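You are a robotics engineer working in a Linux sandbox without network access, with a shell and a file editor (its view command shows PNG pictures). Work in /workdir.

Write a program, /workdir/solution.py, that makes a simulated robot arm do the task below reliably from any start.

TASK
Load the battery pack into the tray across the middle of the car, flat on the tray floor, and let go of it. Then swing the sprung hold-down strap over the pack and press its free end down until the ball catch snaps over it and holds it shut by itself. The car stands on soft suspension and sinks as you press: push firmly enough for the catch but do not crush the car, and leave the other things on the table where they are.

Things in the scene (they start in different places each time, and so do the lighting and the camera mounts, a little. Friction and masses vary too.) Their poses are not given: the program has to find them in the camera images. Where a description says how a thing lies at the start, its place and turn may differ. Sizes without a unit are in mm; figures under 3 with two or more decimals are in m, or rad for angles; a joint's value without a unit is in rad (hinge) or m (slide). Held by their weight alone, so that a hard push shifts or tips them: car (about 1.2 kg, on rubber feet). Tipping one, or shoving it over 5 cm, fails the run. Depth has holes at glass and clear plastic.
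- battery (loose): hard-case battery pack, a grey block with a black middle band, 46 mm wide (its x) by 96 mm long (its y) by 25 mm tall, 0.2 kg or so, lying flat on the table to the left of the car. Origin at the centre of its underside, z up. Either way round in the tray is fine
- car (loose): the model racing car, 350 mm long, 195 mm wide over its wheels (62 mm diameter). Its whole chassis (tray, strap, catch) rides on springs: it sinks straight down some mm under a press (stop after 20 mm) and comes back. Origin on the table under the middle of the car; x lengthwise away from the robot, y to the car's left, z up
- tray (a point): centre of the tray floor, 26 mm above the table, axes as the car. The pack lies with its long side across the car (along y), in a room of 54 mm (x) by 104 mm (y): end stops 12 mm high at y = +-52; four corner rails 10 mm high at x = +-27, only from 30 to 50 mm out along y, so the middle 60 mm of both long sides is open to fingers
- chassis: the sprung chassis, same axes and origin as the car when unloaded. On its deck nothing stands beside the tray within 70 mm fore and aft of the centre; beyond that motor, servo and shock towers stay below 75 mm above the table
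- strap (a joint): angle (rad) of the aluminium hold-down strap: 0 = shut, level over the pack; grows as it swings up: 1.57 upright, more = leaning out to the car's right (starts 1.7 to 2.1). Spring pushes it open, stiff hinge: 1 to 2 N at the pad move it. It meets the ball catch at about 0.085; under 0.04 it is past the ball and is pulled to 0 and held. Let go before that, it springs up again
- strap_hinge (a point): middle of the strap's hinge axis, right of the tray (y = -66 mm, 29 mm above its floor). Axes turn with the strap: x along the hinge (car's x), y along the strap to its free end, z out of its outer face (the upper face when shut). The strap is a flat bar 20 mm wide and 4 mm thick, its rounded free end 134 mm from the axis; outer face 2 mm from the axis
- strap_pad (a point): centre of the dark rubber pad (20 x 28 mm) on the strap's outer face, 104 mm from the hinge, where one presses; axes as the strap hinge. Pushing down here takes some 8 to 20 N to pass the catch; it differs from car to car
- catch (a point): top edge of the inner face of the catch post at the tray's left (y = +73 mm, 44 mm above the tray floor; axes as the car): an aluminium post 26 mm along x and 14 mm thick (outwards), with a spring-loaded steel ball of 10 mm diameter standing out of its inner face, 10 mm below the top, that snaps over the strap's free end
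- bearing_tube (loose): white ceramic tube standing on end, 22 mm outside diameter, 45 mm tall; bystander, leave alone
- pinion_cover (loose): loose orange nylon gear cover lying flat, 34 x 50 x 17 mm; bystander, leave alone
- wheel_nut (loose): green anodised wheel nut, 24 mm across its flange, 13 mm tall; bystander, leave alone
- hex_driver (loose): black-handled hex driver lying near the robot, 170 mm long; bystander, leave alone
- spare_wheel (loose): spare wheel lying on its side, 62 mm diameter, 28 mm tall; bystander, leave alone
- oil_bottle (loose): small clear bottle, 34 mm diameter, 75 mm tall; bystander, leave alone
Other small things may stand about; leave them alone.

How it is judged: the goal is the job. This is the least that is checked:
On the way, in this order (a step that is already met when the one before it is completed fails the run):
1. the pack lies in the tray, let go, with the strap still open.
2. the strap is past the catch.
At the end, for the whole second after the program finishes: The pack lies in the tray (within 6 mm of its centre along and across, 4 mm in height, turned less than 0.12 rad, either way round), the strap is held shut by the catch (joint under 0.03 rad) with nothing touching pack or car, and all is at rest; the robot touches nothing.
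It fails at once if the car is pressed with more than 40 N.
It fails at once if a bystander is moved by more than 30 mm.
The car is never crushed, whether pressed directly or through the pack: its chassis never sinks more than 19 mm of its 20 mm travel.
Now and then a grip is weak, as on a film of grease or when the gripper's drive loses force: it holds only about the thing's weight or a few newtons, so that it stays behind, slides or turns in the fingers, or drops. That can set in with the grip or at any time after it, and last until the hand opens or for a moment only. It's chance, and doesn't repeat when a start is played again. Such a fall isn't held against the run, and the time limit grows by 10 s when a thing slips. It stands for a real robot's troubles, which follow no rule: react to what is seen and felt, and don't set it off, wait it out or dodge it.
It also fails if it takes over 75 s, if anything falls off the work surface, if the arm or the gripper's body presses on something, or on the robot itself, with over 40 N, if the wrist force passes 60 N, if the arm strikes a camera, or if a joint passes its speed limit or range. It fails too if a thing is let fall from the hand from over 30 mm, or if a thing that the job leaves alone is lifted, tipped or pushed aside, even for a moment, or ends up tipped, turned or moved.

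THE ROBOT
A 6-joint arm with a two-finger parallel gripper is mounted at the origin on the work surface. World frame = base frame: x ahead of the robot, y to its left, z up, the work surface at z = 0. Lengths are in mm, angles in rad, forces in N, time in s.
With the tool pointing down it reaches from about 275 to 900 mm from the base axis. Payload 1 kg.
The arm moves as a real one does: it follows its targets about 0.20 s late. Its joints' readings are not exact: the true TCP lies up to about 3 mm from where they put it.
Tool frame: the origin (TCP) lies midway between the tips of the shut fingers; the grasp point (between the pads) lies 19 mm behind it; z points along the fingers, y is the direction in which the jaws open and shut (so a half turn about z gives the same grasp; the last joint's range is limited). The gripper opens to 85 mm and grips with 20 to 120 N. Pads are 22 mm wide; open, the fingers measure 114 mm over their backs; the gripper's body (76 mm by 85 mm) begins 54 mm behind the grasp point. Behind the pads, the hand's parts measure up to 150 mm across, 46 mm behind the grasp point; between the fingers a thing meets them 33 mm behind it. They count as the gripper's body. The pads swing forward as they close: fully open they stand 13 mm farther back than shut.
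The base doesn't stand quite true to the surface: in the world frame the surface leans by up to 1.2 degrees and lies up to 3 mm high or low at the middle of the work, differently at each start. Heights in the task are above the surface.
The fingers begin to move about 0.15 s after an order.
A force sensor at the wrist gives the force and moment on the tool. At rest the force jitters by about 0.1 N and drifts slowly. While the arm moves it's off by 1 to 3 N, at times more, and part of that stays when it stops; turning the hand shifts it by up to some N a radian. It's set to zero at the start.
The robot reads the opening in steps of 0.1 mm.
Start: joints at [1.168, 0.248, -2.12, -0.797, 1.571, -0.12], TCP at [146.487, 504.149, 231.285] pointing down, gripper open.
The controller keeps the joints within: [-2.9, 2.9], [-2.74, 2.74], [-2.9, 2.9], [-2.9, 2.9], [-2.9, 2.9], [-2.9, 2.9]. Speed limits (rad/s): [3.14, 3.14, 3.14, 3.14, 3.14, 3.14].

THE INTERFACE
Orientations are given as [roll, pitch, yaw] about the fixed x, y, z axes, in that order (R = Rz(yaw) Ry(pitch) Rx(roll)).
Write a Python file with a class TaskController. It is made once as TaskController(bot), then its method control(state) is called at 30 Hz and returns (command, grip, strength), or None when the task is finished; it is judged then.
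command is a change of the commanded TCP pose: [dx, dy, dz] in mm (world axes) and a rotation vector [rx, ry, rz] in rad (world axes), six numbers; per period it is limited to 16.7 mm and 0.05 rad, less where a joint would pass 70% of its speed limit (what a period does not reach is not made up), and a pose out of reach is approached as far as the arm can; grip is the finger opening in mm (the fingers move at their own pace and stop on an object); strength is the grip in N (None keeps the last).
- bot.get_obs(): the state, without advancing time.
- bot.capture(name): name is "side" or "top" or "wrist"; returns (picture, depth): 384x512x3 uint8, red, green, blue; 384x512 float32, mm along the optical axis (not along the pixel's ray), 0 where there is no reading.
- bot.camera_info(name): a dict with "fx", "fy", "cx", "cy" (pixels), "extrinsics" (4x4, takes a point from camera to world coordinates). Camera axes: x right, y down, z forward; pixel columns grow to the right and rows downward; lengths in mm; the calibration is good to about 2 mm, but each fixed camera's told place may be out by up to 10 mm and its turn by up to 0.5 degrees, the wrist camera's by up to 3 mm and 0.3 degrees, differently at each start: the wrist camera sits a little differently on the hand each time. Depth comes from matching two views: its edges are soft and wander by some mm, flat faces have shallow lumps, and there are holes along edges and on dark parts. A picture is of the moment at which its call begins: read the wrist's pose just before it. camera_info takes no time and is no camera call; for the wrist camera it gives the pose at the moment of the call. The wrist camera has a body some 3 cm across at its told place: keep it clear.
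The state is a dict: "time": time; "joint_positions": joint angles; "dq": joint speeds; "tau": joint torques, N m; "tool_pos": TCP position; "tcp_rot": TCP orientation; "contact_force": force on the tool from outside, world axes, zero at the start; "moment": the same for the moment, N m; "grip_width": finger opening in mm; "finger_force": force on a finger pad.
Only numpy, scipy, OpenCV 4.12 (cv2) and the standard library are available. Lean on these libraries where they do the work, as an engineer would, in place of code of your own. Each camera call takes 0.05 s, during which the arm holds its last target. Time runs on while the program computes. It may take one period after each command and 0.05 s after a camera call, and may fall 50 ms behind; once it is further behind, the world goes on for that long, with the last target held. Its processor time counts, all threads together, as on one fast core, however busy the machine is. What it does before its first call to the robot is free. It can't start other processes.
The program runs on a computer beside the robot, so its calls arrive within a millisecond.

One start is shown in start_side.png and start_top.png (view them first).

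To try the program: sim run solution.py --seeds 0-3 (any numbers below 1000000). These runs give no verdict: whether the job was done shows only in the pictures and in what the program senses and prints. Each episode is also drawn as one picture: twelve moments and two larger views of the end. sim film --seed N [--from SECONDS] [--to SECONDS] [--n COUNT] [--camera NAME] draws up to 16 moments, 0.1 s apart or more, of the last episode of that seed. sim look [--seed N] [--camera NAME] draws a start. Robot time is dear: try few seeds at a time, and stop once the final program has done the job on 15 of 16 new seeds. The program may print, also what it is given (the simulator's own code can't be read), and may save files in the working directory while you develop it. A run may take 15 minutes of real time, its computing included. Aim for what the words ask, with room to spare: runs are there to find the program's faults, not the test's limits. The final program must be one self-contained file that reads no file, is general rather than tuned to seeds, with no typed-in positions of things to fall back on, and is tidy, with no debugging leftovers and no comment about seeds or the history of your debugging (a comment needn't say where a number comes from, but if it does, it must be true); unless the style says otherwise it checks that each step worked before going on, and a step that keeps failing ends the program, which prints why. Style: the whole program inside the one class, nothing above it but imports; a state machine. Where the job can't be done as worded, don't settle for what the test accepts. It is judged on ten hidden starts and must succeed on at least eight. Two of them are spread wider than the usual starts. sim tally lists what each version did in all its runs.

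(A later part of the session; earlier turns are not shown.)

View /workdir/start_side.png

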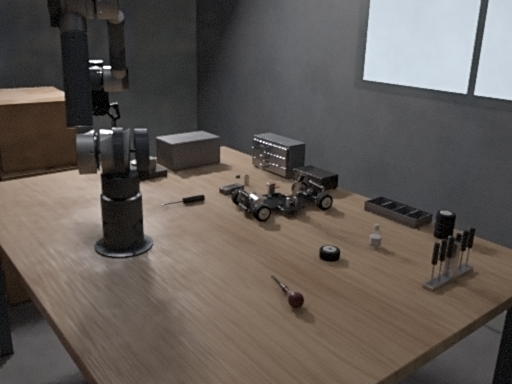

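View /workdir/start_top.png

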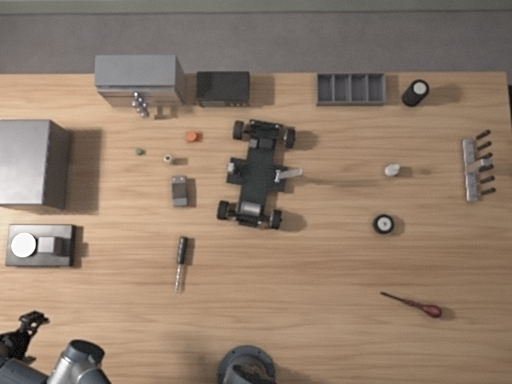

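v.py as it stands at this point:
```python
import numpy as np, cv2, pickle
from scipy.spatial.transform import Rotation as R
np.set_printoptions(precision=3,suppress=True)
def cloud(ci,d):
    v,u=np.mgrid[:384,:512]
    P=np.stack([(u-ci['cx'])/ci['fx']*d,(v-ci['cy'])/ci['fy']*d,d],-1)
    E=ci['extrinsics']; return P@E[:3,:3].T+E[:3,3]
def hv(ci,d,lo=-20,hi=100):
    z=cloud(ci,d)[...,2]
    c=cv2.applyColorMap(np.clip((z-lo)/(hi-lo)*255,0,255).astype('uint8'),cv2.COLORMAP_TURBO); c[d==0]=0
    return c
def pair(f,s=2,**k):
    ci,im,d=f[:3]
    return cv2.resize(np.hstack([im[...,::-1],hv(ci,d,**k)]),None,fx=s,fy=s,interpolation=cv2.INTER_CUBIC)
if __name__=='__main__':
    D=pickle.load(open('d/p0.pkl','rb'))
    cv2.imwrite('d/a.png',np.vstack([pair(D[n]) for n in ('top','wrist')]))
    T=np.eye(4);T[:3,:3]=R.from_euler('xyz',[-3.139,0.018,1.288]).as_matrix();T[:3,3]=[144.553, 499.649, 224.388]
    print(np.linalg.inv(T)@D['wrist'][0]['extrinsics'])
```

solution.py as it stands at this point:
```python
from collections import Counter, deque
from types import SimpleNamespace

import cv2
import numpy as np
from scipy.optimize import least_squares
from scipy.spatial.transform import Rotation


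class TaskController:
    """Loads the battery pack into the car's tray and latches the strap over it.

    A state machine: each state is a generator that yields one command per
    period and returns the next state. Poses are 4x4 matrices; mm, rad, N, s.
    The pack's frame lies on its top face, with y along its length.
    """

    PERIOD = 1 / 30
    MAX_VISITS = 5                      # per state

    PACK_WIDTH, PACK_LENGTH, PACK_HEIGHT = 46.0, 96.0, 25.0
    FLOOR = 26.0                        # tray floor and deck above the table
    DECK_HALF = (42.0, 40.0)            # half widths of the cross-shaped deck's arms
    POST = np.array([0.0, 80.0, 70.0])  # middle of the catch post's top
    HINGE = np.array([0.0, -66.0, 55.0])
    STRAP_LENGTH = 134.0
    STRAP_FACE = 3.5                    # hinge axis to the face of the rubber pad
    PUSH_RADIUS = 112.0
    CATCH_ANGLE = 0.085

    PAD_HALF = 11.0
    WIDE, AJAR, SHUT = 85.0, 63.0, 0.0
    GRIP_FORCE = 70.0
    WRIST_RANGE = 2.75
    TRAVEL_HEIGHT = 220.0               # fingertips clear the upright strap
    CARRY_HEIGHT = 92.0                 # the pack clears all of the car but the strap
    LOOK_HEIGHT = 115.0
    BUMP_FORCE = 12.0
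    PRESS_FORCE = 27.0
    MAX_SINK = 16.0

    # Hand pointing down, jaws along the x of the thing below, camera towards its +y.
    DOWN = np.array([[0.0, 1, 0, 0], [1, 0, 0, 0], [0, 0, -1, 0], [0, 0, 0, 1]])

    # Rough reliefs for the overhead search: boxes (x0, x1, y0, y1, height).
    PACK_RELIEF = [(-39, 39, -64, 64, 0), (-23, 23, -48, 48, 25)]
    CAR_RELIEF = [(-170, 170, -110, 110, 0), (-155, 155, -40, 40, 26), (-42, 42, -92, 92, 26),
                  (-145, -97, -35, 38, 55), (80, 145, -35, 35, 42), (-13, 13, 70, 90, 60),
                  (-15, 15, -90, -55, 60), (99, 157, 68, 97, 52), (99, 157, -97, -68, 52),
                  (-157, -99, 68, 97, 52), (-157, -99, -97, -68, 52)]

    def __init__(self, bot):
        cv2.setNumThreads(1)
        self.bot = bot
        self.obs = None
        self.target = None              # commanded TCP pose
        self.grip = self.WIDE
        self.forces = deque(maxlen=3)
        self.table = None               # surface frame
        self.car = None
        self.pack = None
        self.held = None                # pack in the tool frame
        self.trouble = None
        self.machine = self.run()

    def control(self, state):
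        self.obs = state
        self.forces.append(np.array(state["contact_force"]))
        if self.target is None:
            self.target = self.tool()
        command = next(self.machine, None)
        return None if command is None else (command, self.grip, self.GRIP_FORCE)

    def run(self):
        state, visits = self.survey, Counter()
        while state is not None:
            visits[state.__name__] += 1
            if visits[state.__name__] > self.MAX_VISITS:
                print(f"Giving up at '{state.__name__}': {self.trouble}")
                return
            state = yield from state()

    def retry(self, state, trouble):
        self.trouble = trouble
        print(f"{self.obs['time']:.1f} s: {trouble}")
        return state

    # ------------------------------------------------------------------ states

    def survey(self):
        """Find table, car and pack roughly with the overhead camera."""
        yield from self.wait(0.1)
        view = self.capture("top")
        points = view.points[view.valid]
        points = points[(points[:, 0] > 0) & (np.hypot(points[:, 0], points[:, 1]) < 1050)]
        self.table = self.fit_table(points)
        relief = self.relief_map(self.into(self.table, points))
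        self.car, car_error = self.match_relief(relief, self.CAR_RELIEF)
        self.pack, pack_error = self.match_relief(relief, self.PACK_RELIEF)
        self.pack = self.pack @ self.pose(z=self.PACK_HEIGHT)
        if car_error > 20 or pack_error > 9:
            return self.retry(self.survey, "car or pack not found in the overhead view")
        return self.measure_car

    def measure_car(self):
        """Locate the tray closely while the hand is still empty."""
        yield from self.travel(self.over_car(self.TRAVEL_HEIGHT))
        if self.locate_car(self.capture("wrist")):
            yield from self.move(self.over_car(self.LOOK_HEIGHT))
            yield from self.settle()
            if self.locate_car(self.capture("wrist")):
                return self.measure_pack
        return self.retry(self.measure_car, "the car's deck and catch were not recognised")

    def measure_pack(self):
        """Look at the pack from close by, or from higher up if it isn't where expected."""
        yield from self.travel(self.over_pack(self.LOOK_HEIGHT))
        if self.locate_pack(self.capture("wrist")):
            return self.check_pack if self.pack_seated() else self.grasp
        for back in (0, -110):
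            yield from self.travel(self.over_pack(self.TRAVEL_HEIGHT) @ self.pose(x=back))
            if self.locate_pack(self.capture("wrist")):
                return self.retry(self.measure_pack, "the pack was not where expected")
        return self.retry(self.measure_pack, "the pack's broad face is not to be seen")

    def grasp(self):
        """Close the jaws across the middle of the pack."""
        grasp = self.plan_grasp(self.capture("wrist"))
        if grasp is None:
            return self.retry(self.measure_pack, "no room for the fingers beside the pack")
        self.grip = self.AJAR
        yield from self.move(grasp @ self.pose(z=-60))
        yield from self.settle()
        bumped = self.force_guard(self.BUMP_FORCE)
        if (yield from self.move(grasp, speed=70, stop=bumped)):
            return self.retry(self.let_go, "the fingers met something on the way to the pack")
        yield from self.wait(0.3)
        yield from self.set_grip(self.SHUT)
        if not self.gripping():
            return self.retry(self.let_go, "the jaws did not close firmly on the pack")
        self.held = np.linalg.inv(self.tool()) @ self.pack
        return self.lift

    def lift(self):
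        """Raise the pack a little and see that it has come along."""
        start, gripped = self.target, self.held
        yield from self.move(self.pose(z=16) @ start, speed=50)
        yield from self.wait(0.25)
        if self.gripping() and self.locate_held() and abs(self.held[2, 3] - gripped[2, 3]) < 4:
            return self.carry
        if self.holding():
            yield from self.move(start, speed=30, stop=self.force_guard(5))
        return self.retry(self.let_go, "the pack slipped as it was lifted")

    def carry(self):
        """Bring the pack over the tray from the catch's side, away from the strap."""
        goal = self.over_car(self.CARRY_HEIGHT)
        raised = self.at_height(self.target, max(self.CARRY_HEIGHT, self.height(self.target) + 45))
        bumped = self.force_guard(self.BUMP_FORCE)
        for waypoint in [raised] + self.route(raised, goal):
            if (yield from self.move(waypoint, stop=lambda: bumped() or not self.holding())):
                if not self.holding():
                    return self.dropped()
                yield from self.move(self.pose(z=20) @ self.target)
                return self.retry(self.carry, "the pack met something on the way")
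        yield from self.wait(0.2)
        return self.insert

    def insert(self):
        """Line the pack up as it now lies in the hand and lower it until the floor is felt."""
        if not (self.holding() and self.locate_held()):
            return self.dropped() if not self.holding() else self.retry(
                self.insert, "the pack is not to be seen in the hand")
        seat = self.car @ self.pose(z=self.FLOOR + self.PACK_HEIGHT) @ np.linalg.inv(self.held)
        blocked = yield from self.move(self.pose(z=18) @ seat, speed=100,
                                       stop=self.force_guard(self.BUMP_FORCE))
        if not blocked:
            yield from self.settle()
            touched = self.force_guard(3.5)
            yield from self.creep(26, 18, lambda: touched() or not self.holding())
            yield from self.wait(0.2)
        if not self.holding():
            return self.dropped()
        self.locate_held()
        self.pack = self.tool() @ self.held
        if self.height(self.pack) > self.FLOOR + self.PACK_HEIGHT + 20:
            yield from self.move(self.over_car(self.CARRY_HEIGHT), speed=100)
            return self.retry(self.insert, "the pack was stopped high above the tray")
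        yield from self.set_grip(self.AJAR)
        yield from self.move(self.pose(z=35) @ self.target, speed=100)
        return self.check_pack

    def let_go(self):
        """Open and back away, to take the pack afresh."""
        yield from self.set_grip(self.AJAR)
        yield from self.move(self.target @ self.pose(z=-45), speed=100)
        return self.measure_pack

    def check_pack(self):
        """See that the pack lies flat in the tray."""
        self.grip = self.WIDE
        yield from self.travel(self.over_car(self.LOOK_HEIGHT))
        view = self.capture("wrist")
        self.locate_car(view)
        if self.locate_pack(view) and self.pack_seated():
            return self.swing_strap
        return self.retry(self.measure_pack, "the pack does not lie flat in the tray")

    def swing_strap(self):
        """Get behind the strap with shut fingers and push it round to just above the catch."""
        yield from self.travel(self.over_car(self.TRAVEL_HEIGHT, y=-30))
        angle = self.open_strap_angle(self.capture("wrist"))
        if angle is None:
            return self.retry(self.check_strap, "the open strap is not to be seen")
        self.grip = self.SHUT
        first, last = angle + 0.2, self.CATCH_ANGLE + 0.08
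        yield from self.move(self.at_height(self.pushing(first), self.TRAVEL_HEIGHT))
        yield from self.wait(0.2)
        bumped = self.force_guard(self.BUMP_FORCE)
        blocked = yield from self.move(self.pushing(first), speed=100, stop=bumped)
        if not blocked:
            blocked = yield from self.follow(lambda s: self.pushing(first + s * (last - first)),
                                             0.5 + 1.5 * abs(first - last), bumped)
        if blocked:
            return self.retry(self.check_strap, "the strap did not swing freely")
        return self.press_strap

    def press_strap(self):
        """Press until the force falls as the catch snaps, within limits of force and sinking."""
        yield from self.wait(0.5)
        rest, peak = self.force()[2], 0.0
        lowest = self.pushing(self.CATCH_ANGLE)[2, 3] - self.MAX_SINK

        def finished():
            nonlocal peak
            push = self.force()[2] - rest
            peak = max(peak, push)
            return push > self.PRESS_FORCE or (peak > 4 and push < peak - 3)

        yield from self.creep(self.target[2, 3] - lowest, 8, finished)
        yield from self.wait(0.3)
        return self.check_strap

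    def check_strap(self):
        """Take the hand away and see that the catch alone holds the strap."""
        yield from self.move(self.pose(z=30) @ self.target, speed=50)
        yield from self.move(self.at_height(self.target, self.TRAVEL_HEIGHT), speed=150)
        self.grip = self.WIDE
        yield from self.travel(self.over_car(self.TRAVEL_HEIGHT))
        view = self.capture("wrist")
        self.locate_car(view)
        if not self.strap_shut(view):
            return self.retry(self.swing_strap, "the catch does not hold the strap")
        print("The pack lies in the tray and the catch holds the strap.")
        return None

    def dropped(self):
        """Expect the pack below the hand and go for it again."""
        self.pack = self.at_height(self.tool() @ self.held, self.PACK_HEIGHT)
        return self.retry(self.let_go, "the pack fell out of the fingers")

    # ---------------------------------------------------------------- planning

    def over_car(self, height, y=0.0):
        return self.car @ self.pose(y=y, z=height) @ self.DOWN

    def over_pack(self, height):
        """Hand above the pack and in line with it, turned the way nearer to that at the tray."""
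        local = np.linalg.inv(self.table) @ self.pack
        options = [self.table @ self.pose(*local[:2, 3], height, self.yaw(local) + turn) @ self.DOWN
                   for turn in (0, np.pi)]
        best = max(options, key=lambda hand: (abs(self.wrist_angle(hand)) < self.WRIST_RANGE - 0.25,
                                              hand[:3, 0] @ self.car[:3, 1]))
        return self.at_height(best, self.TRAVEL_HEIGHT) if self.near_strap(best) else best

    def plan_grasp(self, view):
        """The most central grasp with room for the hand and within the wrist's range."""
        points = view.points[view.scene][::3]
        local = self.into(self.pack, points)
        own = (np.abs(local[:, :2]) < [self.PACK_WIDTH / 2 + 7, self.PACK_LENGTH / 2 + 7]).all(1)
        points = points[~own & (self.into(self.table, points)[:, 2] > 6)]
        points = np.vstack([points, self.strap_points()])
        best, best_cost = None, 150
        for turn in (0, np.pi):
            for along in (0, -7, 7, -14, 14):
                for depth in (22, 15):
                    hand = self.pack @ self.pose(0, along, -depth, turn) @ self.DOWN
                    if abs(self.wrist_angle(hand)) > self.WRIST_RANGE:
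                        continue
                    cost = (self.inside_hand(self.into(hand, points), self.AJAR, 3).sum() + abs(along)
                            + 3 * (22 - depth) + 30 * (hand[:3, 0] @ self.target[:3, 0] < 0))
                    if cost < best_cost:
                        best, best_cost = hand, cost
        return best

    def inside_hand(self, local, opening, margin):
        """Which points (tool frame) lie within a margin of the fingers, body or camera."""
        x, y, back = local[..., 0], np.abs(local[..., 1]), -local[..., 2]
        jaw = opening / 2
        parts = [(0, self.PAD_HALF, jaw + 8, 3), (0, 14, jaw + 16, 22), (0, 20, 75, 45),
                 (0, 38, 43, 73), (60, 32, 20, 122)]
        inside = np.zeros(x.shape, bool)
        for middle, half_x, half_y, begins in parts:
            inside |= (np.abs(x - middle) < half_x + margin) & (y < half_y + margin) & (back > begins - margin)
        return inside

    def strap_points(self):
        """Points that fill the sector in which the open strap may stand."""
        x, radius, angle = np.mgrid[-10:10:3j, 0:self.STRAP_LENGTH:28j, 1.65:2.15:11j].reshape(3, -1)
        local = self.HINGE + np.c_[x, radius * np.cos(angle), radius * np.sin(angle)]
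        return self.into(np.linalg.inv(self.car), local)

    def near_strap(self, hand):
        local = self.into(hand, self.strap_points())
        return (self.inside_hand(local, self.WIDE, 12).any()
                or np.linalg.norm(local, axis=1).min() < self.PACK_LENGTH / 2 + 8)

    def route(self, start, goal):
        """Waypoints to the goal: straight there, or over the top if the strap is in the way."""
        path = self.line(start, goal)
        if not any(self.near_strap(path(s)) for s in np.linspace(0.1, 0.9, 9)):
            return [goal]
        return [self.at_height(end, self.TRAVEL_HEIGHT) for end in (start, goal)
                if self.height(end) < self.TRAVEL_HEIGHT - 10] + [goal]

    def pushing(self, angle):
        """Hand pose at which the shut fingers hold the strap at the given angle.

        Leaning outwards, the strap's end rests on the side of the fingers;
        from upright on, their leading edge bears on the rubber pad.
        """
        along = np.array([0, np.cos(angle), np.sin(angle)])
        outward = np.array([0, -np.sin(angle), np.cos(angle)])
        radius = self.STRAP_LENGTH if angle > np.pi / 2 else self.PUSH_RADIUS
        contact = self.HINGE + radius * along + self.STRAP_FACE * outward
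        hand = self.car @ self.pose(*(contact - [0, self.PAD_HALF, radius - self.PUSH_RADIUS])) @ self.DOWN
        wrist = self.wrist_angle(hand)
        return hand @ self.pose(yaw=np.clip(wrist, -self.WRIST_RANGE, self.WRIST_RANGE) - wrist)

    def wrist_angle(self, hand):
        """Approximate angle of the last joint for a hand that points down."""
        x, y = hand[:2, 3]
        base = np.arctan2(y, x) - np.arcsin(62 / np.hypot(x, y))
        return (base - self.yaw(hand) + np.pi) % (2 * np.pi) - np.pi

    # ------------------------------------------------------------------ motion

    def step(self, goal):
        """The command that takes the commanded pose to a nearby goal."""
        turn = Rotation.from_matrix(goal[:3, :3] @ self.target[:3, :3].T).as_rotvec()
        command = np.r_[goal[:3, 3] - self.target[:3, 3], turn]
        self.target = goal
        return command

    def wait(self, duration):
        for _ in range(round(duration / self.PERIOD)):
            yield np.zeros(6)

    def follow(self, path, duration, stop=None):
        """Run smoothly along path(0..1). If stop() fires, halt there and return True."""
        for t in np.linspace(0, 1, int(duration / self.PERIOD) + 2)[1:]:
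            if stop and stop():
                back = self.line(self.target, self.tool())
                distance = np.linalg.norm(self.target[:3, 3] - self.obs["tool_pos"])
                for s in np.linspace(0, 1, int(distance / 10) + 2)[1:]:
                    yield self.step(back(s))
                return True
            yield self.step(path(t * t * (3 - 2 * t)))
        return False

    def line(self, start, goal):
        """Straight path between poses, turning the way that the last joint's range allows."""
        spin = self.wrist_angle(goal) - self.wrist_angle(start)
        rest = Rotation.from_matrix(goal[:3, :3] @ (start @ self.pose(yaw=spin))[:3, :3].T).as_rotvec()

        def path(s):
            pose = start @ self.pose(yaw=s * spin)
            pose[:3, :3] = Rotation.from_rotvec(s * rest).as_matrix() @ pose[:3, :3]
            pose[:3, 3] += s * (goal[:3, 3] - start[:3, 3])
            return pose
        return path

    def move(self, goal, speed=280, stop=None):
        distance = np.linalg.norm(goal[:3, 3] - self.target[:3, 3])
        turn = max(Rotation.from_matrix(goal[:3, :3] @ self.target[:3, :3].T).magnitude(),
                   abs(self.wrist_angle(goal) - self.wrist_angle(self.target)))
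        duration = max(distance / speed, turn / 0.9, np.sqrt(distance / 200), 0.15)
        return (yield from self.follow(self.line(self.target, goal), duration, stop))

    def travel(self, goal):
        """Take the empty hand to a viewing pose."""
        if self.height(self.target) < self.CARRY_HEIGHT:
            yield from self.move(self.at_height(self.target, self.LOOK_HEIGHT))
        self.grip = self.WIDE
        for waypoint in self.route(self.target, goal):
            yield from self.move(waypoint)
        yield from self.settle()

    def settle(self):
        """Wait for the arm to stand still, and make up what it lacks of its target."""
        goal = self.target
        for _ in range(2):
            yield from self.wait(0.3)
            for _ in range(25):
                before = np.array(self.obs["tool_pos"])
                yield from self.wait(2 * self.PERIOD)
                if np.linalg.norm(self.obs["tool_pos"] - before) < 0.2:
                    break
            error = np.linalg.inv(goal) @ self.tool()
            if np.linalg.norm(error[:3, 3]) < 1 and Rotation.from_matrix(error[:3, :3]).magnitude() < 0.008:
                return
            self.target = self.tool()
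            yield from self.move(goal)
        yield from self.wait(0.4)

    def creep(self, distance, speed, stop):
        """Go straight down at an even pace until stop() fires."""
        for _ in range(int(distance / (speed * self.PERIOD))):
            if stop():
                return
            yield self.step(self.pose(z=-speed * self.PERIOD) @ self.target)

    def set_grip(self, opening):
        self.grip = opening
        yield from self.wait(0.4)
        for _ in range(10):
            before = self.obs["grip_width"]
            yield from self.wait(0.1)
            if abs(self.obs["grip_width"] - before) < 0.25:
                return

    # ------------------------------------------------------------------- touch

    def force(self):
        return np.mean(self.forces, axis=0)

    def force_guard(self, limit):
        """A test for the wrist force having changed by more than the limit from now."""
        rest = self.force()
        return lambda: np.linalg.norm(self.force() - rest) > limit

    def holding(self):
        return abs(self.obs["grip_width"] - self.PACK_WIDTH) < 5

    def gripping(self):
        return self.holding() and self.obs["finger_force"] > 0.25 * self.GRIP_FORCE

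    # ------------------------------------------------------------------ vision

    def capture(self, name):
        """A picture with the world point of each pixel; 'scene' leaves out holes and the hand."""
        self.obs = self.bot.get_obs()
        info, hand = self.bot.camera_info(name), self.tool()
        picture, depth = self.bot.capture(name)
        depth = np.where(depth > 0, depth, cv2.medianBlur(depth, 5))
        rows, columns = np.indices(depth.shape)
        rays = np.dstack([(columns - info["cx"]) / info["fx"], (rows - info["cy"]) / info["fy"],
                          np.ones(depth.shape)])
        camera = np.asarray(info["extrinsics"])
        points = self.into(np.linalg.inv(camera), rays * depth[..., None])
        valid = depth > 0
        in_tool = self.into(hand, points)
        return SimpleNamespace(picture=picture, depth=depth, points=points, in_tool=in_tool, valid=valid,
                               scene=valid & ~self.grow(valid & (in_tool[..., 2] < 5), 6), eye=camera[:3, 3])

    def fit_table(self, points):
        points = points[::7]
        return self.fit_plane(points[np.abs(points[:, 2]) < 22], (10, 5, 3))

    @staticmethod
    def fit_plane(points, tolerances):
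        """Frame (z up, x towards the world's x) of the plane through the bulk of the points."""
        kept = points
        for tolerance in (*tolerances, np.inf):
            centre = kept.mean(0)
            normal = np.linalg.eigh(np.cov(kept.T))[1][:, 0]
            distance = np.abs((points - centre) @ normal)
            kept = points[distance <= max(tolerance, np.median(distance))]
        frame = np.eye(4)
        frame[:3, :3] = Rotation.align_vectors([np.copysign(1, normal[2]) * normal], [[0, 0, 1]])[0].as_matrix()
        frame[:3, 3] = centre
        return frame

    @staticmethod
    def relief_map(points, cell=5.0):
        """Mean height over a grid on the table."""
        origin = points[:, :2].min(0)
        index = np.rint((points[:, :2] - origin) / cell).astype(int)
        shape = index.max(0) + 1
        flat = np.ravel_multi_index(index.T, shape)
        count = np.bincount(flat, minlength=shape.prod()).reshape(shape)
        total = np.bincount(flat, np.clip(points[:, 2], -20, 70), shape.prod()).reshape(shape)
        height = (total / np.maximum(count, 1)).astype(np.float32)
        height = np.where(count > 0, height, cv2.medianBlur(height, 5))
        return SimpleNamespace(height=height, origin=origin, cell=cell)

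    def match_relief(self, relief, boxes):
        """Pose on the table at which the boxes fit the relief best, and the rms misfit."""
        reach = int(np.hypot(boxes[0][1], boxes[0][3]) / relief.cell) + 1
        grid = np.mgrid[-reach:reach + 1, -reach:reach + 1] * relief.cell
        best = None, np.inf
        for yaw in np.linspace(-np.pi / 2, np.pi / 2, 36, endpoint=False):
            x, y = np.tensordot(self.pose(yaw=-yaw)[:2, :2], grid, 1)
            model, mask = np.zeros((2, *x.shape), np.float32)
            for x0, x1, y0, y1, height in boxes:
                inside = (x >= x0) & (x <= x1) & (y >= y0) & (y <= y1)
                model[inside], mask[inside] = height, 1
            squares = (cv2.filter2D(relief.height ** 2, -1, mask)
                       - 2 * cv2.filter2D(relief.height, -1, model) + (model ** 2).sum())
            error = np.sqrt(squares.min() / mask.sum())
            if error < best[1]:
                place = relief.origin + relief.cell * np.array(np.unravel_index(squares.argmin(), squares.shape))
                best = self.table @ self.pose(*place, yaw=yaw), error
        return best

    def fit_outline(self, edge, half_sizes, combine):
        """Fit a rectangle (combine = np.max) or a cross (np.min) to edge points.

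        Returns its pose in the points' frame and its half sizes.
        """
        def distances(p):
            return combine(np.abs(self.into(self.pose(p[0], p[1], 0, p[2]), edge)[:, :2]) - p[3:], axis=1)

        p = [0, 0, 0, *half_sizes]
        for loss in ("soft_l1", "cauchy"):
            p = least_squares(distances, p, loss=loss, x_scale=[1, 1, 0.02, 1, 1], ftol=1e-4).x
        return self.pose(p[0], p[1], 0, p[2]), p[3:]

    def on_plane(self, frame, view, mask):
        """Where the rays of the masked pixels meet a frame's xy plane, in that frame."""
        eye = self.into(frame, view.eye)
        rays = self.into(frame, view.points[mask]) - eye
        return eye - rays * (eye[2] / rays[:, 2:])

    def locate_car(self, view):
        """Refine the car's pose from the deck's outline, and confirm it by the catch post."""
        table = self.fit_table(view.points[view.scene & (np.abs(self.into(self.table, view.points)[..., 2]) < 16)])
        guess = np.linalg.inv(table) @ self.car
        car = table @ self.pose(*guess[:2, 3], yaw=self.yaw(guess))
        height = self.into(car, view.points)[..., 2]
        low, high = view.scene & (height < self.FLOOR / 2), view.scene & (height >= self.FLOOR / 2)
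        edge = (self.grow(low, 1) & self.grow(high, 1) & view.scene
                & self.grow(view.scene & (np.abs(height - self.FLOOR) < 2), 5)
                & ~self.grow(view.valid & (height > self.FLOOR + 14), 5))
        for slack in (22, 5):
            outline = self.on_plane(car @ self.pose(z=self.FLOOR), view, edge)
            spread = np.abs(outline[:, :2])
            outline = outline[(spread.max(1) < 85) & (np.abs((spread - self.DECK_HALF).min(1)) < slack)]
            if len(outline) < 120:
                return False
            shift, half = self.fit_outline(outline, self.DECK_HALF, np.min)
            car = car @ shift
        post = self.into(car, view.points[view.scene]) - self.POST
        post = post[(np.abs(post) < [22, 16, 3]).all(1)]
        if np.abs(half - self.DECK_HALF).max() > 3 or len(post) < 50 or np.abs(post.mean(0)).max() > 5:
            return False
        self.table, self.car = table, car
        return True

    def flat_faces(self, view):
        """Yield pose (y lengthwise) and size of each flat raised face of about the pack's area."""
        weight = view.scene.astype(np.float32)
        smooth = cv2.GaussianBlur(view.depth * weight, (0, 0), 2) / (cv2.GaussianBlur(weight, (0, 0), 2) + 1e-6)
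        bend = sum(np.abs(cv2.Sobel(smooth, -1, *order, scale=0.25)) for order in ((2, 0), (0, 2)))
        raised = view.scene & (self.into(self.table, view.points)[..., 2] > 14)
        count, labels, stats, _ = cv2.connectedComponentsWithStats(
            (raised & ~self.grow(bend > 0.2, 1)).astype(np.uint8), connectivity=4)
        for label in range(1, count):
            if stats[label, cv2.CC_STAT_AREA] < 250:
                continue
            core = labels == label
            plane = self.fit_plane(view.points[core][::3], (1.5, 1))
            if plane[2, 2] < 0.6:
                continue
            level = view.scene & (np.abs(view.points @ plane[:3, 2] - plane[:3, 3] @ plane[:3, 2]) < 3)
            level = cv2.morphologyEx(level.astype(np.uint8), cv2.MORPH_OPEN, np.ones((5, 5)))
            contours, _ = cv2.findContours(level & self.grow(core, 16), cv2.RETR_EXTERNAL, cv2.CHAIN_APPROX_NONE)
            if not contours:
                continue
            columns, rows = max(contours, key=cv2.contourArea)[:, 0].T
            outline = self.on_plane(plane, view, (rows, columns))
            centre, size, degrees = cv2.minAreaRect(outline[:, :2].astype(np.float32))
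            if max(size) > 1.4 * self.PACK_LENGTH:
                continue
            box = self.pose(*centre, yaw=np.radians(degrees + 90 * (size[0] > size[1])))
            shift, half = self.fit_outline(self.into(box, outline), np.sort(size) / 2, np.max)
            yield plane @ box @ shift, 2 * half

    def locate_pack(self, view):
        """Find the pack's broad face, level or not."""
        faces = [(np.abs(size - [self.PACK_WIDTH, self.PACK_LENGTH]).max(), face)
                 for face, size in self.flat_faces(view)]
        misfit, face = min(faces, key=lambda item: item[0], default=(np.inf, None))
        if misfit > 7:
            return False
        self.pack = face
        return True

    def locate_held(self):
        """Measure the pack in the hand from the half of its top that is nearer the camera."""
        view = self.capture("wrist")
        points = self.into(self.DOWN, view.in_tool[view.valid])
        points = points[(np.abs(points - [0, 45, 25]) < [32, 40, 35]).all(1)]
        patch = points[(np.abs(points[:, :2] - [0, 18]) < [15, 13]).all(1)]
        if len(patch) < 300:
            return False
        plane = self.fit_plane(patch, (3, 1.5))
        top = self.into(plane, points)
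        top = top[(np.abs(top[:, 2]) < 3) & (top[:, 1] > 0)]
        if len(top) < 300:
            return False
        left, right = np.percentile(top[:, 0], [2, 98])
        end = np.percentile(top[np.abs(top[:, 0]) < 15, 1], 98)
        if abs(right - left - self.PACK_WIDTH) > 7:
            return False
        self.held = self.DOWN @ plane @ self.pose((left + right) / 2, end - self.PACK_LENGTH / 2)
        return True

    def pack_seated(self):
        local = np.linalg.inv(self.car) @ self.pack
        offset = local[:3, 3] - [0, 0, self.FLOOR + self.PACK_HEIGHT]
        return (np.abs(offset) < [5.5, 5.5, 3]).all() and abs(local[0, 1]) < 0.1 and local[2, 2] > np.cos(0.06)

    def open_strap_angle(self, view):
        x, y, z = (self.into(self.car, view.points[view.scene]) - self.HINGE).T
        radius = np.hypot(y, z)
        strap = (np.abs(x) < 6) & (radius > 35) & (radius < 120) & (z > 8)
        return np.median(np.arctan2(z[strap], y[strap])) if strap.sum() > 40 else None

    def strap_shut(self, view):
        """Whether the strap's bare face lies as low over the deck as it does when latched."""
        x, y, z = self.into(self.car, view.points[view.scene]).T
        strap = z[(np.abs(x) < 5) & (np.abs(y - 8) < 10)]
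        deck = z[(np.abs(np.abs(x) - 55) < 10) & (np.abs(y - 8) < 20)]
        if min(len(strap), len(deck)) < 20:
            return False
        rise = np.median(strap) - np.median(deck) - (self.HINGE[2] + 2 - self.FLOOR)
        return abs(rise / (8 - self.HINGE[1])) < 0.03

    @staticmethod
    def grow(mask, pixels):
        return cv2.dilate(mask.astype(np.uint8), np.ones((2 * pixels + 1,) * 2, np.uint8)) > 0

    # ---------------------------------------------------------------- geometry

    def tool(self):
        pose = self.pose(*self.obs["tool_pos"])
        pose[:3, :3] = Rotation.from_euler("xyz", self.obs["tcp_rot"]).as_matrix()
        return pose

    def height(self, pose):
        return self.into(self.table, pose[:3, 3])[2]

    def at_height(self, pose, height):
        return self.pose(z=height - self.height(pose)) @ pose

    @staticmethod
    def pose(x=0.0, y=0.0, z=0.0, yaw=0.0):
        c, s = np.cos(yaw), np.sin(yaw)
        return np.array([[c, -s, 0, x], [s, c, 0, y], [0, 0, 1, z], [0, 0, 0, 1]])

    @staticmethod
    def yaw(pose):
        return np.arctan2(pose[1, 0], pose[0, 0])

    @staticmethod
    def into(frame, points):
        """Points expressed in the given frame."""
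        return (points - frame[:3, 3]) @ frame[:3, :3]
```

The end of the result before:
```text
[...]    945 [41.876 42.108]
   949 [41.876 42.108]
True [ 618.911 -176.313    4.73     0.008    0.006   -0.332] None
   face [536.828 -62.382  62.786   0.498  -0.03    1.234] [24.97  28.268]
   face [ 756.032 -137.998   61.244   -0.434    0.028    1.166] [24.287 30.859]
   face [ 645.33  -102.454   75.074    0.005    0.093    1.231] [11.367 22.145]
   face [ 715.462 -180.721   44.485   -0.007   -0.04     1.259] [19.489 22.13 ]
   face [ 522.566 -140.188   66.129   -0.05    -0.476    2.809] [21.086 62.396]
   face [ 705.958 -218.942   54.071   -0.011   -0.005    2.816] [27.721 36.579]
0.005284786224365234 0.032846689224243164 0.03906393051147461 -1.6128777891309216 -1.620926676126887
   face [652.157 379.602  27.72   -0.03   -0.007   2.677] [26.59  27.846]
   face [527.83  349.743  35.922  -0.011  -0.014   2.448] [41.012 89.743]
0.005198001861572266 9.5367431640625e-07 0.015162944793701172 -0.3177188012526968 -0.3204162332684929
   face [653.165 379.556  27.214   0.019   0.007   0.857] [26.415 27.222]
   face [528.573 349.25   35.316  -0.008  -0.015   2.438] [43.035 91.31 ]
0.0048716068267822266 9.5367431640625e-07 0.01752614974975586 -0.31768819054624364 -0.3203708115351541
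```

```bash
cd /workdir; python3 - <<'E'
s=open('solution.py').read()
s=s.replace("DECK_HALF = (42.0, 40.0)","DECK_HALF = (42.0, 42.0)")
s=s.replace("""            level = view.scene & (np.abs(view.points @ plane[:3, 2] - plane[:3, 3] @ plane[:3, 2]) < 3)
""","""            above = view.points @ plane[:3, 2] - plane[:3, 3] @ plane[:3, 2]
            level = view.scene & (above > -8) & (above < 3)
""")
s=s.replace("pack_error > 9","pack_error > 12")
open('solution.py','w').write(s)
E
cat > wrap.txt <<'E'

import pickle, os
_Base=TaskController
def sh(T): return np.r_[T[:3,3],Rotation.from_matrix(T[:3,:3]).as_euler('xyz')]
class _Bot:
    def __init__(s,b): s.b=b; s.F=[]
    def get_obs(s): return s.b.get_obs()
    def camera_info(s,n): return s.b.camera_info(n)
    def capture(s,n):
        st=s.b.get_obs(); ci=s.b.camera_info(n); r=s.b.capture(n); s.F.append((ci,r[0],r[1],st,s.c.name,s.c.car,s.c.table)); return r
class TaskController(_Base):
    def __init__(s,bot):
        np.set_printoptions(precision=3,suppress=True,linewidth=200)
        super().__init__(_Bot(bot)); s.bot.c=s; s.L=[]; s.name=''; s.T=[]
    def control(s,st):
        r=super().control(st)
        s.L.append((s.name,np.r_[st['time'],s.target[:3,3],st['tool_pos'],st['contact_force'],st['grip_width'],st['finger_force'],st['joint_positions'][5]]))
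        if r is None:
            k='%.2f'%s.bot.F[0][0]['extrinsics'][0,3]
            print('key',k,' '.join(s.T))
            A=np.array([l for n,l in s.L if n=='press_strap'])
            if len(A): print('press peak %.1f'%(A[:,9].max()-A[14,9]),'q6 %.2f'%max(abs(l[-1]) for n,l in s.L))
            pickle.dump((s.bot.F,s.L),open('d/r_%s.pkl'%k,'wb'))
            return r
        return s.hook(st,r)
    def hook(s,st,r): return r
    def match_relief(s,*a):
        r=super().match_relief(*a); print(' coarse',sh(r[0])[[0,1,5]],'%.1f'%r[1]); return r
    def locate_held(s):
        r=super().locate_held(); print(' held',r,sh(s.DOWN@s.held),'w %.1f f %.1f'%(s.obs['grip_width'],s.obs['finger_force']), 'h %.1f'%s.height(s.tool()@s.held)); return r
    def locate_pack(s,v):
        r=super().locate_pack(v); print(' pack in car',r,sh(np.linalg.inv(s.car)@s.pack)); return r
def _w(n):
    f=getattr(_Base,n)
    def g(s):
        s.name=n; s.t0=s.obs['time']; s.T.append('%s@%.1f'%(n,s.obs['time']))
        return (yield from f(s))
    g.__name__=n; setattr(TaskController,n,g)
for n in 'survey measure_car measure_pack grasp lift carry insert let_go check_pack swing_strap press_strap check_strap find_pack roll_pack set_aside'.split():
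    if hasattr(_Base,n): _w(n)
E
cat solution.py wrap.txt > dev.py; time sim run dev.py --seeds 0
```

```text
seed 0: stopped at 75.00 s: out of time (75.0 s, 0.48 s of it while the program computed)
  peaks (forces smoothed over 0.04 s; joint_speed as a share of its limit): {'wrist_N': 22.18, 'joint_speed': 0.32}
  printed:
     coarse [ 625.003 -173.361   -0.349] 14.3
     coarse [540.01  351.593  -0.698] 6.2
     pack in car True [-256.823  467.669   25.147   -0.003   -0.005    2.782]
     held True [ 1.161 -2.412 20.864 -0.021  0.001 -0.   ] w 44.4 f 75.0 h 38.9
     held True [ 1.273 -2.429 20.885 -0.019  0.003 -0.   ] w 44.4 f 75.0 h 113.4
     held True [ 1.148 -2.147 20.852 -0.029  0.003 -0.   ] w 44.4 f 76.0 h 48.1
     pack in car True [ 0.534  2.054 50.684 -0.002 -0.003 -3.141]
    33.7 s: the catch does not hold the strap
    45.3 s: the catch does not hold the strap
    56.2 s: the catch does not hold the strap
    66.7 s: the catch does not hold the strap
seed 0 drawn, picture: /workdir/pics/film_12_0.png
1 run

real	1m7.782s
user	0m0.019s
sys	0m0.008s
```

View /workdir/pics/film_12_0.png

```bash
cd /workdir; sim film --seed 0 --from 23.5 --to 33.5 --n 16 --camera wrist; ls d pics
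```

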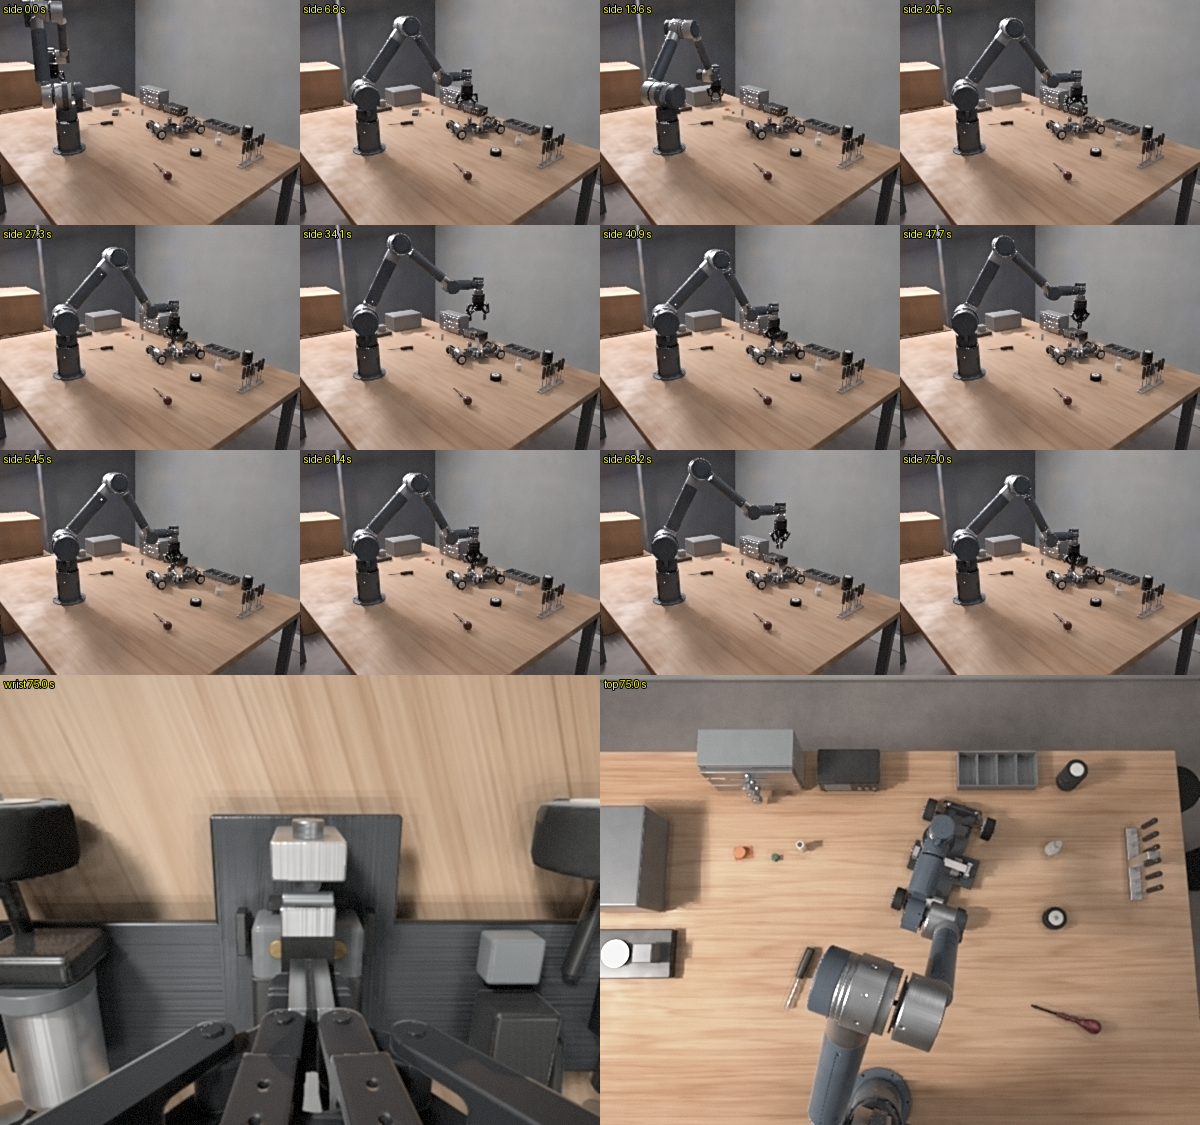

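```text
picture: /workdir/pics/part_0_0.png
d:
a.png
b.png
c.png
p0.pkl
p1.pkl
t_403.114.pkl

pics:
film_11_0.png
film_12_0.png
look_1.png
look_10.png
look_11.png
look_12.png
look_2.png
look_3.png
look_4.png
look_5.png
look_6.png
look_7.png
look_8.png
look_9.png
part_0_0.png
```

```bash
cd /workdir; sed -i "s/^        if r is None:/        if st['time']>74 or (s.trouble or '').startswith('the catch does'): r=None\n        if r is None:/" wrap.txt; cat solution.py wrap.txt > dev.py; sim run dev.py --seeds 0; cat > tr.py <<'E'
from v import *
import sys,glob
np.set_printoptions(precision=1,linewidth=200,threshold=100000)
F,L=pickle.load(open(glob.glob('d/r_%s*'%sys.argv[1])[0],'rb'))
car=F[-1][5]
for n,l in [x for x in L if x[0] in sys.argv[2].split(',')][::int(sys.argv[3])]:
    print(n[:6],'%.2f'%l[0],(l[1:4]-car[:3,3])@car[:3,:3],(l[4:7]-car[:3,3])@car[:3,:3],l[7:10]@car[:3,:3],l[10:12])
E
python3 tr.py '' press_strap 2;  python3 tr.py '' swing_strap,insert 6
```

```text
seed 0: ran (35.63 s, 0.51 s of it while the program computed)
  peaks (forces smoothed over 0.04 s; joint_speed as a share of its limit): {'wrist_N': 17.8, 'joint_speed': 0.32}
  printed:
     coarse [ 625.003 -173.361   -0.349] 14.3
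     coarse [540.01  351.593  -0.698] 6.2
     pack in car True [-256.975  467.969   25.119   -0.001   -0.013    2.78 ]
     held True [ 0.994 -2.497 20.864 -0.018 -0.005  0.   ] w 44.4 f 75.0 h 38.8
     held True [ 1.02  -2.54  20.843 -0.015 -0.005  0.   ] w 44.4 f 75.0 h 113.4
     held True [ 0.926 -2.149 20.99  -0.032 -0.004  0.   ] w 44.4 f 75.9 h 48.2
     pack in car True [ 0.839  1.54  50.637  0.001 -0.007 -3.14 ]
    The pack lies in the tray and the catch holds the strap.
    key 357.47 survey@0.0 measure_car@0.1 measure_pack@6.1 grasp@9.2 lift@12.0 carry@12.6 insert@15.4 check_pack@19.0 swing_strap@20.3 press_strap@27.3 check_strap@31.2
    press peak 14.5 q6 1.85
seed 0 drawn, picture: /workdir/pics/film_13_0.png
1 run
press_ 27.34 [-0.  32.9 76.8] [-0.3 32.9 79.3] [0.5 1.1 1.1] [0.  0.5]
press_ 27.41 [-0.  32.9 76.8] [-0.4 33.1 78.2] [0.5 0.8 1.2] [0.  0.5]
press_ 27.48 [-0.  32.9 76.8] [-0.3 33.3 77.7] [0.3 1.  1.3] [0.  0.5]
press_ 27.54 [-0.  32.9 76.8] [-0.3 33.4 77.3] [0.5 1.  1.3] [0.  0.5]
press_ 27.61 [-0.  32.9 76.8] [-0.3 33.4 77.2] [0.3 1.  1.4] [0.  0.5]
press_ 27.68 [-0.  32.9 76.8] [-0.3 33.4 77.1] [0.3 1.1 1.3] [0.  0.5]
press_ 27.74 [-0.  32.9 76.8] [-0.3 33.5 77. ] [0.3 1.  1.3] [0.  0.5]
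press_ 27.81 [-0.  32.9 76.8] [-0.3 33.5 77. ] [0.4 1.1 1.4] [0.  0.5]
press_ 27.88 [ 0.  32.9 76.3] [-0.3 33.4 76.9] [0.3 0.9 1.3] [0.  0.5]
press_ 27.94 [ 0.  32.9 75.8] [-0.3 33.4 76.9] [0.3 0.9 1.3] [0.  0.5]
press_ 28.01 [ 0.  32.9 75.2] [-0.3 33.5 76.7] [0.3 1.  1.4] [0.  0.5]
press_ 28.07 [ 0.  32.9 74.7] [-0.3 33.4 76.3] [0.3 0.9 1.6] [0.  0.5]
press_ 28.14 [ 0.  32.9 74.2] [-0.3 33.4 75.8] [0.3 1.2 1.2] [0.  0.5]
press_ 28.21 [ 0.  32.9 73.6] [-0.4 33.4 75.3] [0.1 1.4 1.3] [0.  0.5]
press_ 28.27 [ 0.  32.9 73.1] [-0.4 33.3 74.8] [0.1 0.9 1.2] [0.  0.5]
press_ 28.34 [ 0.  32.9 72.6] [-0.4 33.4 74.3] [0.1 1.1 1.4] [0.  0.5]
press_ 28.41 [ 0.  32.9 72. ] [-0.4 33.4 73.7] [0.1 0.9 1.5] [0.  0.5]
press_ 28.48 [ 0.  32.9 71.5] [-0.4 33.3 73.2] [0.1 0.7 1.3] [0.  0.5]
press_ 28.54 [ 0.  32.9 71. ] [-0.3 33.4 72.7] [0.2 1.  1.3] [0.  0.5]
press_ 28.61 [ 0.  32.8 70.4] [-0.4 33.4 72.2] [0.2 1.  1.1] [0.  0.5]
press_ 28.68 [ 0.  32.8 69.9] [-0.3 33.4 71.6] [0.2 1.  1.4] [0.  0.5]
press_ 28.74 [ 0.  32.8 69.4] [-0.3 33.4 71.1] [-0.1  1.2  1.4] [0.  0.5]
press_ 28.81 [ 0.  32.8 68.8] [-0.3 33.3 70.6] [0.1 1.  1.4] [0.  0.5]
press_ 28.88 [ 0.1 32.8 68.3] [-0.3 33.4 70.1] [-0.2  1.   1.2] [0.  0.5]
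press_ 28.94 [ 0.1 32.8 67.8] [-0.3 33.4 69.5] [0.1 1.4 1.4] [0.  0.5]
press_ 29.01 [ 0.1 32.8 67.2] [-0.3 33.3 69. ] [0.2 1.2 1.4] [0.  0.5]
press_ 29.07 [ 0.1 32.8 66.7] [-0.3 33.4 68.4] [0.2 1.1 1.3] [0.  0.5]
press_ 29.14 [ 0.1 32.8 66.2] [-0.3 33.3 67.9] [0.2 1.1 1.4] [0.  0.5]
press_ 29.21 [ 0.1 32.8 65.6] [-0.3 33.4 67.4] [0.1 1.1 1.3] [0.  0.5]
press_ 29.27 [ 0.1 32.8 65.1] [-0.3 33.3 66.8] [0.  1.1 1.3] [0.  0.5]
press_ 29.34 [ 0.1 32.8 64.6] [-0.3 33.3 66.3] [0.  1.2 1.4] [0.  0.5]
press_ 29.41 [ 0.1 32.8 64. ] [-0.2 33.4 65.8] [-0.   1.1  1.5] [0.  0.5]
press_ 29.48 [ 0.1 32.8 63.5] [-0.3 33.3 65.3] [0.1 1.2 1.2] [0.  0.5]
press_ 29.54 [ 0.1 32.8 63. ] [-0.3 33.4 64.7] [-0.1  1.4  1.2] [0.  0.5]
press_ 29.61 [ 0.1 32.8 62.4] [-0.3 33.3 64.2] [-0.1  1.4  1.1] [0.  0.5]
press_ 29.68 [ 0.1 32.8 61.9] [-0.3 33.3 63.7] [-0.1  1.2  1.1] [0.  0.6]
press_ 29.74 [ 0.1 32.8 61.4] [-0.2 33.3 63.2] [-0.1  1.5  1.7] [-0.   0.8]
press_ 29.81 [ 0.1 32.8 60.8] [-0.2 33.3 62.8] [-0.8  1.5  2.5] [-0.   1.1]
press_ 29.88 [ 0.1 32.8 60.3] [-0.1 33.4 62.4] [-1.2  1.5  3. ] [-0.   1.5]
press_ 29.94 [ 0.1 32.8 59.8] [-0.  33.4 61.9] [-1.8  1.5  3.9] [-0.   1.9]
press_ 30.01 [ 0.1 32.7 59.2] [-0.  33.3 61.5] [-2.3  1.4  4.9] [-0.   2.4]
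press_ 30.07 [ 0.1 32.7 58.7] [ 0.1 33.4 61.1] [-2.6  1.3  5.6] [-0.   2.7]
press_ 30.14 [ 0.1 32.7 58.2] [ 0.1 33.4 60.6] [-3.3  1.2  6.7] [-0.   3.2]
press_ 30.21 [ 0.1 32.7 57.6] [ 0.2 33.4 60.2] [-3.8  1.1  7.4] [-0.   3.6]
press_ 30.27 [ 0.1 32.7 57.1] [ 0.2 33.4 59.9] [-4.4  1.3  8.2] [-0.  4.]
press_ 30.34 [ 0.1 32.7 56.6] [ 0.2 33.4 59.4] [-5.1  1.3  9. ] [-0.   4.4]
press_ 30.41 [ 0.1 32.7 56. ] [ 0.3 33.4 59.1] [-5.6  1.2  9.8] [-0.   4.8]
press_ 30.48 [ 0.1 32.7 55.5] [ 0.3 33.5 58.7] [-6.5  1.2 10.6] [-0.   5.3]
press_ 30.54 [ 0.1 32.7 55. ] [ 0.4 33.4 58.3] [-7.1  1.1 11.7] [-0.   5.7]
press_ 30.61 [ 0.1 32.7 54.5] [ 0.4 33.4 57.9] [-7.8  1.1 12.4] [-0.   6.1]
press_ 30.68 [ 0.1 32.7 53.9] [ 0.4 33.4 57.5] [-8.5  1.  13.3] [-0.   6.6]
press_ 30.74 [ 0.1 32.7 53.4] [ 0.5 33.5 57.1] [-9.4  1.2 14.3] [-0.  7.]
press_ 30.81 [ 0.1 32.7 52.9] [ 0.8 33.5 56.8] [-7.1  1.3 13.2] [-0.   6.4]
press_ 30.88 [ 0.1 32.7 52.3] [ 1.1 33.5 56.5] [-7.1  1.3 13.6] [-0.   6.6]
press_ 30.94 [ 0.1 32.7 52.1] [ 1.1 33.5 56.1] [-7.5  1.1 14.4] [-0.  7.]
press_ 31.01 [ 0.1 32.7 52.1] [ 1.2 33.5 55.7] [-8.   1.3 14.9] [-0.   7.3]
press_ 31.07 [ 0.1 32.7 52.1] [ 1.2 33.5 55.3] [-8.3  1.2 15.4] [-0.   7.6]
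press_ 31.14 [ 0.1 32.7 52.1] [ 1.2 33.5 55.2] [-8.6  1.3 15.8] [-0.   7.8]
press_ 31.21 [ 0.1 32.7 52.1] [ 0.9 33.6 54.8] [-9.4  1.4 15.4] [-0.   7.6]
insert 15.44 [ 0.2 -0.4 91.5] [-2.6  3.7 92.6] [ 0.3 -0.2 -1.4] [44.4 75. ]
insert 15.69 [-0.4  0.9 72.3] [-1.   1.1 90. ] [ 0.5 -0.  -1. ] [44.4 75. ]
insert 15.89 [-1.   2.4 50.3] [-0.2  1.3 73.6] [ 0.5  0.2 -1.4] [44.4 75. ]
insert 16.09 [-1.   2.5 48.2] [-1.   2.4 54. ] [ 0.3  0.3 -2. ] [44.4 74.9]
insert 16.29 [-1.   2.5 48.2] [-0.8  2.9 49.7] [ 0.2 -0.  -1.4] [44.4 74.9]
insert 16.49 [-1.   2.5 48.2] [-1.   3.  48.8] [ 0.1  0.  -1.5] [44.4 74.9]
insert 16.69 [-1.   2.5 45.2] [-1.1  3.  48.3] [-0.1  0.2 -1.4] [44.4 74.9]
insert 16.89 [-1.   2.5 41.6] [-1.4  3.  45.4] [ 0.4  0.1 -1.4] [44.4 74.9]
insert 17.09 [-1.   2.5 38. ] [-1.6  3.  41.8] [ 0.2  0.  -1.2] [44.4 74.9]
insert 17.29 [-1.   2.4 34.4] [-1.9  2.9 38. ] [ 0.  -0.1 -1.5] [44.4 74.9]
insert 17.49 [-0.9  2.4 30.8] [-2.2  2.9 34.3] [ 0.1  0.  -1.7] [44.4 74.9]
insert 17.69 [-0.9  2.4 27.2] [-2.   2.8 30.8] [-0.6 -0.  -0.7] [44.4 75. ]
insert 17.89 [-0.9  2.3 24.8] [-0.4  2.6 28.8] [-1.2  0.8  3.8] [44.4 75.6]
insert 18.14 [-0.9  2.3 24.8] [ 0.3  2.5 27. ] [-1.8  0.4  7.3] [44.4 76. ]
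insert 18.34 [-0.9  2.3 24.8] [-1.2  3.2 24.7] [-0.6  0.5 -0.6] [55.2  0. ]
insert 18.54 [-0.9  2.3 24.8] [-1.2  3.2 24.4] [-0.3  0.1 -0.3] [63.  0.]
insert 18.74 [-1.   2.4 36.4] [-1.   3.  24.6] [-0.1 -0.1  0.1] [63.  0.]
insert 18.94 [-1.1  2.6 57.6] [-0.4  3.  35.3] [0.3 0.3 0. ] [63.  0.]
swing_ 20.52 [  0.1  -0.4 124.2] [ -0.2  -0.1 114.9] [ 0.2  0.1 -0. ] [85.  0.]
swing_ 20.73 [ -0.1  -0.1 160.4] [ -0.9   0.  124.6] [-0.2 -0.1 -1.6] [85.  0.]
swing_ 20.93 [ -0.3   0.3 200.8] [ -0.    0.3 157.7] [-0.2 -0.6 -0.9] [85.  0.]
swing_ 21.12 [ -0.4   0.5 220. ] [  0.4   0.7 196.3] [0.4 0.6 0.7] [85.  0.]
swing_ 21.32 [ -0.2 -14.8 220. ] [ -0.    0.3 216.8] [0.2 0.7 0.5] [85.  0.]
swing_ 21.52 [  0. -30. 220.] [ -0.8 -13.4 218.6] [-0.5  0.3 -0. ] [85.  0.]
swing_ 21.73 [  0. -30. 220.] [ -0.6 -26.7 219.4] [ 0.1 -0.1  0.2] [85.  0.]
swing_ 21.93 [  0. -30. 220.] [ -0.4 -29.  219.8] [0.1 0.3 0.2] [85.  0.]
swing_ 22.18 [ -0.1 -43.9 220. ] [ -0.4 -29.6 220. ] [ 0.   0.6 -0. ] [85.  0.]
swing_ 22.38 [ -0.2 -84.2 220. ] [ -0.3 -44.  220.1] [-0.2  1.5 -0. ] [61.  0.]
swing_ 22.57 [  -0.4 -128.4  220. ] [  0.1 -80.7 222.5] [-0.6  0.3  0.7] [30.4  0. ]
swing_ 22.77 [  -0.5 -153.3  220. ] [  -0.1 -122.6  222.7] [-0.  -0.7  0. ] [0.5 0. ]
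swing_ 22.98 [  -0.5 -153.9  220. ] [  -0.7 -147.3  220.8] [-0.4 -0.6 -0.3] [0. 0.]
swing_ 23.18 [  -0.4 -154.   211.3] [  -0.7 -152.1  220.1] [-0.2  0.1  0.2] [0. 0.]
swing_ 23.38 [  -0.3 -154.2  186. ] [   0.8 -153.4  212.7] [0.2 0.2 1. ] [0. 0.]
swing_ 23.57 [  -0.1 -154.5  158.3] [  -0.3 -153.6  187.8] [0.5 0.3 0. ] [0. 0.]
swing_ 23.77 [  -0.  -154.6  142.7] [  -0.4 -153.8  161.3] [-0.   0.6  0.3] [0. 0.]
swing_ 23.98 [  -0.  -153.2  143.3] [  -0.6 -154.   145.7] [ 0.3 -0.1 -0.5] [0. 0.]
swing_ 24.18 [   0.  -147.8  146.8] [  -0.3 -154.   144.4] [0.2 0.2 0.2] [0. 0.]
swing_ 24.38 [   0.  -138.6  152.1] [  -0.3 -149.3  145. ] [-0.2  0.1 -0.3] [0. 0.]
swing_ 24.57 [   0.  -125.7  157.9] [  -0.  -139.4  151.3] [0.2 0.  0. ] [0. 0.]
swing_ 24.77 [   0.  -109.5  163.1] [  -0.1 -126.7  157.3] [-0.1 -0.7 -0.1] [0.  0.2]
swing_ 24.98 [  0.  -90.4 166.4] [  -0.1 -110.9  162.5] [ 0.3 -0.7 -0.1] [0.  0.2]
swing_ 25.18 [  0.  -71.1 166.9] [ -0.1 -92.1 165.9] [ 0.3 -0.8  0.3] [0.  0.2]
swing_ 25.38 [ -0.  -52.6 164.4] [ -0.3 -72.9 166.5] [ 0.4 -0.7  0.6] [0.  0.3]
swing_ 25.57 [ -0.  -34.4 158.6] [ -1.3 -54.4 164.6] [ 0.6 -0.8 -0.8] [0.  0.3]
swing_ 25.77 [ -0.  -17.4 149.9] [ -0.3 -36.  160.4] [-0.8 -0.1  1. ] [-0.   0.3]
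swing_ 25.98 [  0.   -2.6 138.8] [  0.1 -18.9 151.4] [-0.4 -0.2  1.2] [0.  0.4]
swing_ 26.18 [ -0.    9.5 126.2] [  0.   -4.  140.1] [0.3 0.1 0.8] [0.  0.4]
swing_ 26.38 [  0.   18.7 113.2] [ -0.1   8.4 127.6] [ 0.8 -0.4  1.4] [0.  0.4]
swing_ 26.57 [  0.   25.2 101. ] [ -0.1  18.  114.8] [0.5 0.2 1.2] [0.  0.4]
swing_ 26.77 [-0.  29.3 90.4] [ -0.2  24.9 102.5] [0.2 0.3 1.1] [0.  0.5]
swing_ 26.98 [-0.  31.7 82.4] [-0.2 29.4 91.8] [0.3 0.5 1.4] [0.  0.5]
swing_ 27.18 [-0.  32.7 77.8] [-0.2 32.  83.7] [0.5 0.8 1.4] [0.  0.5]
```

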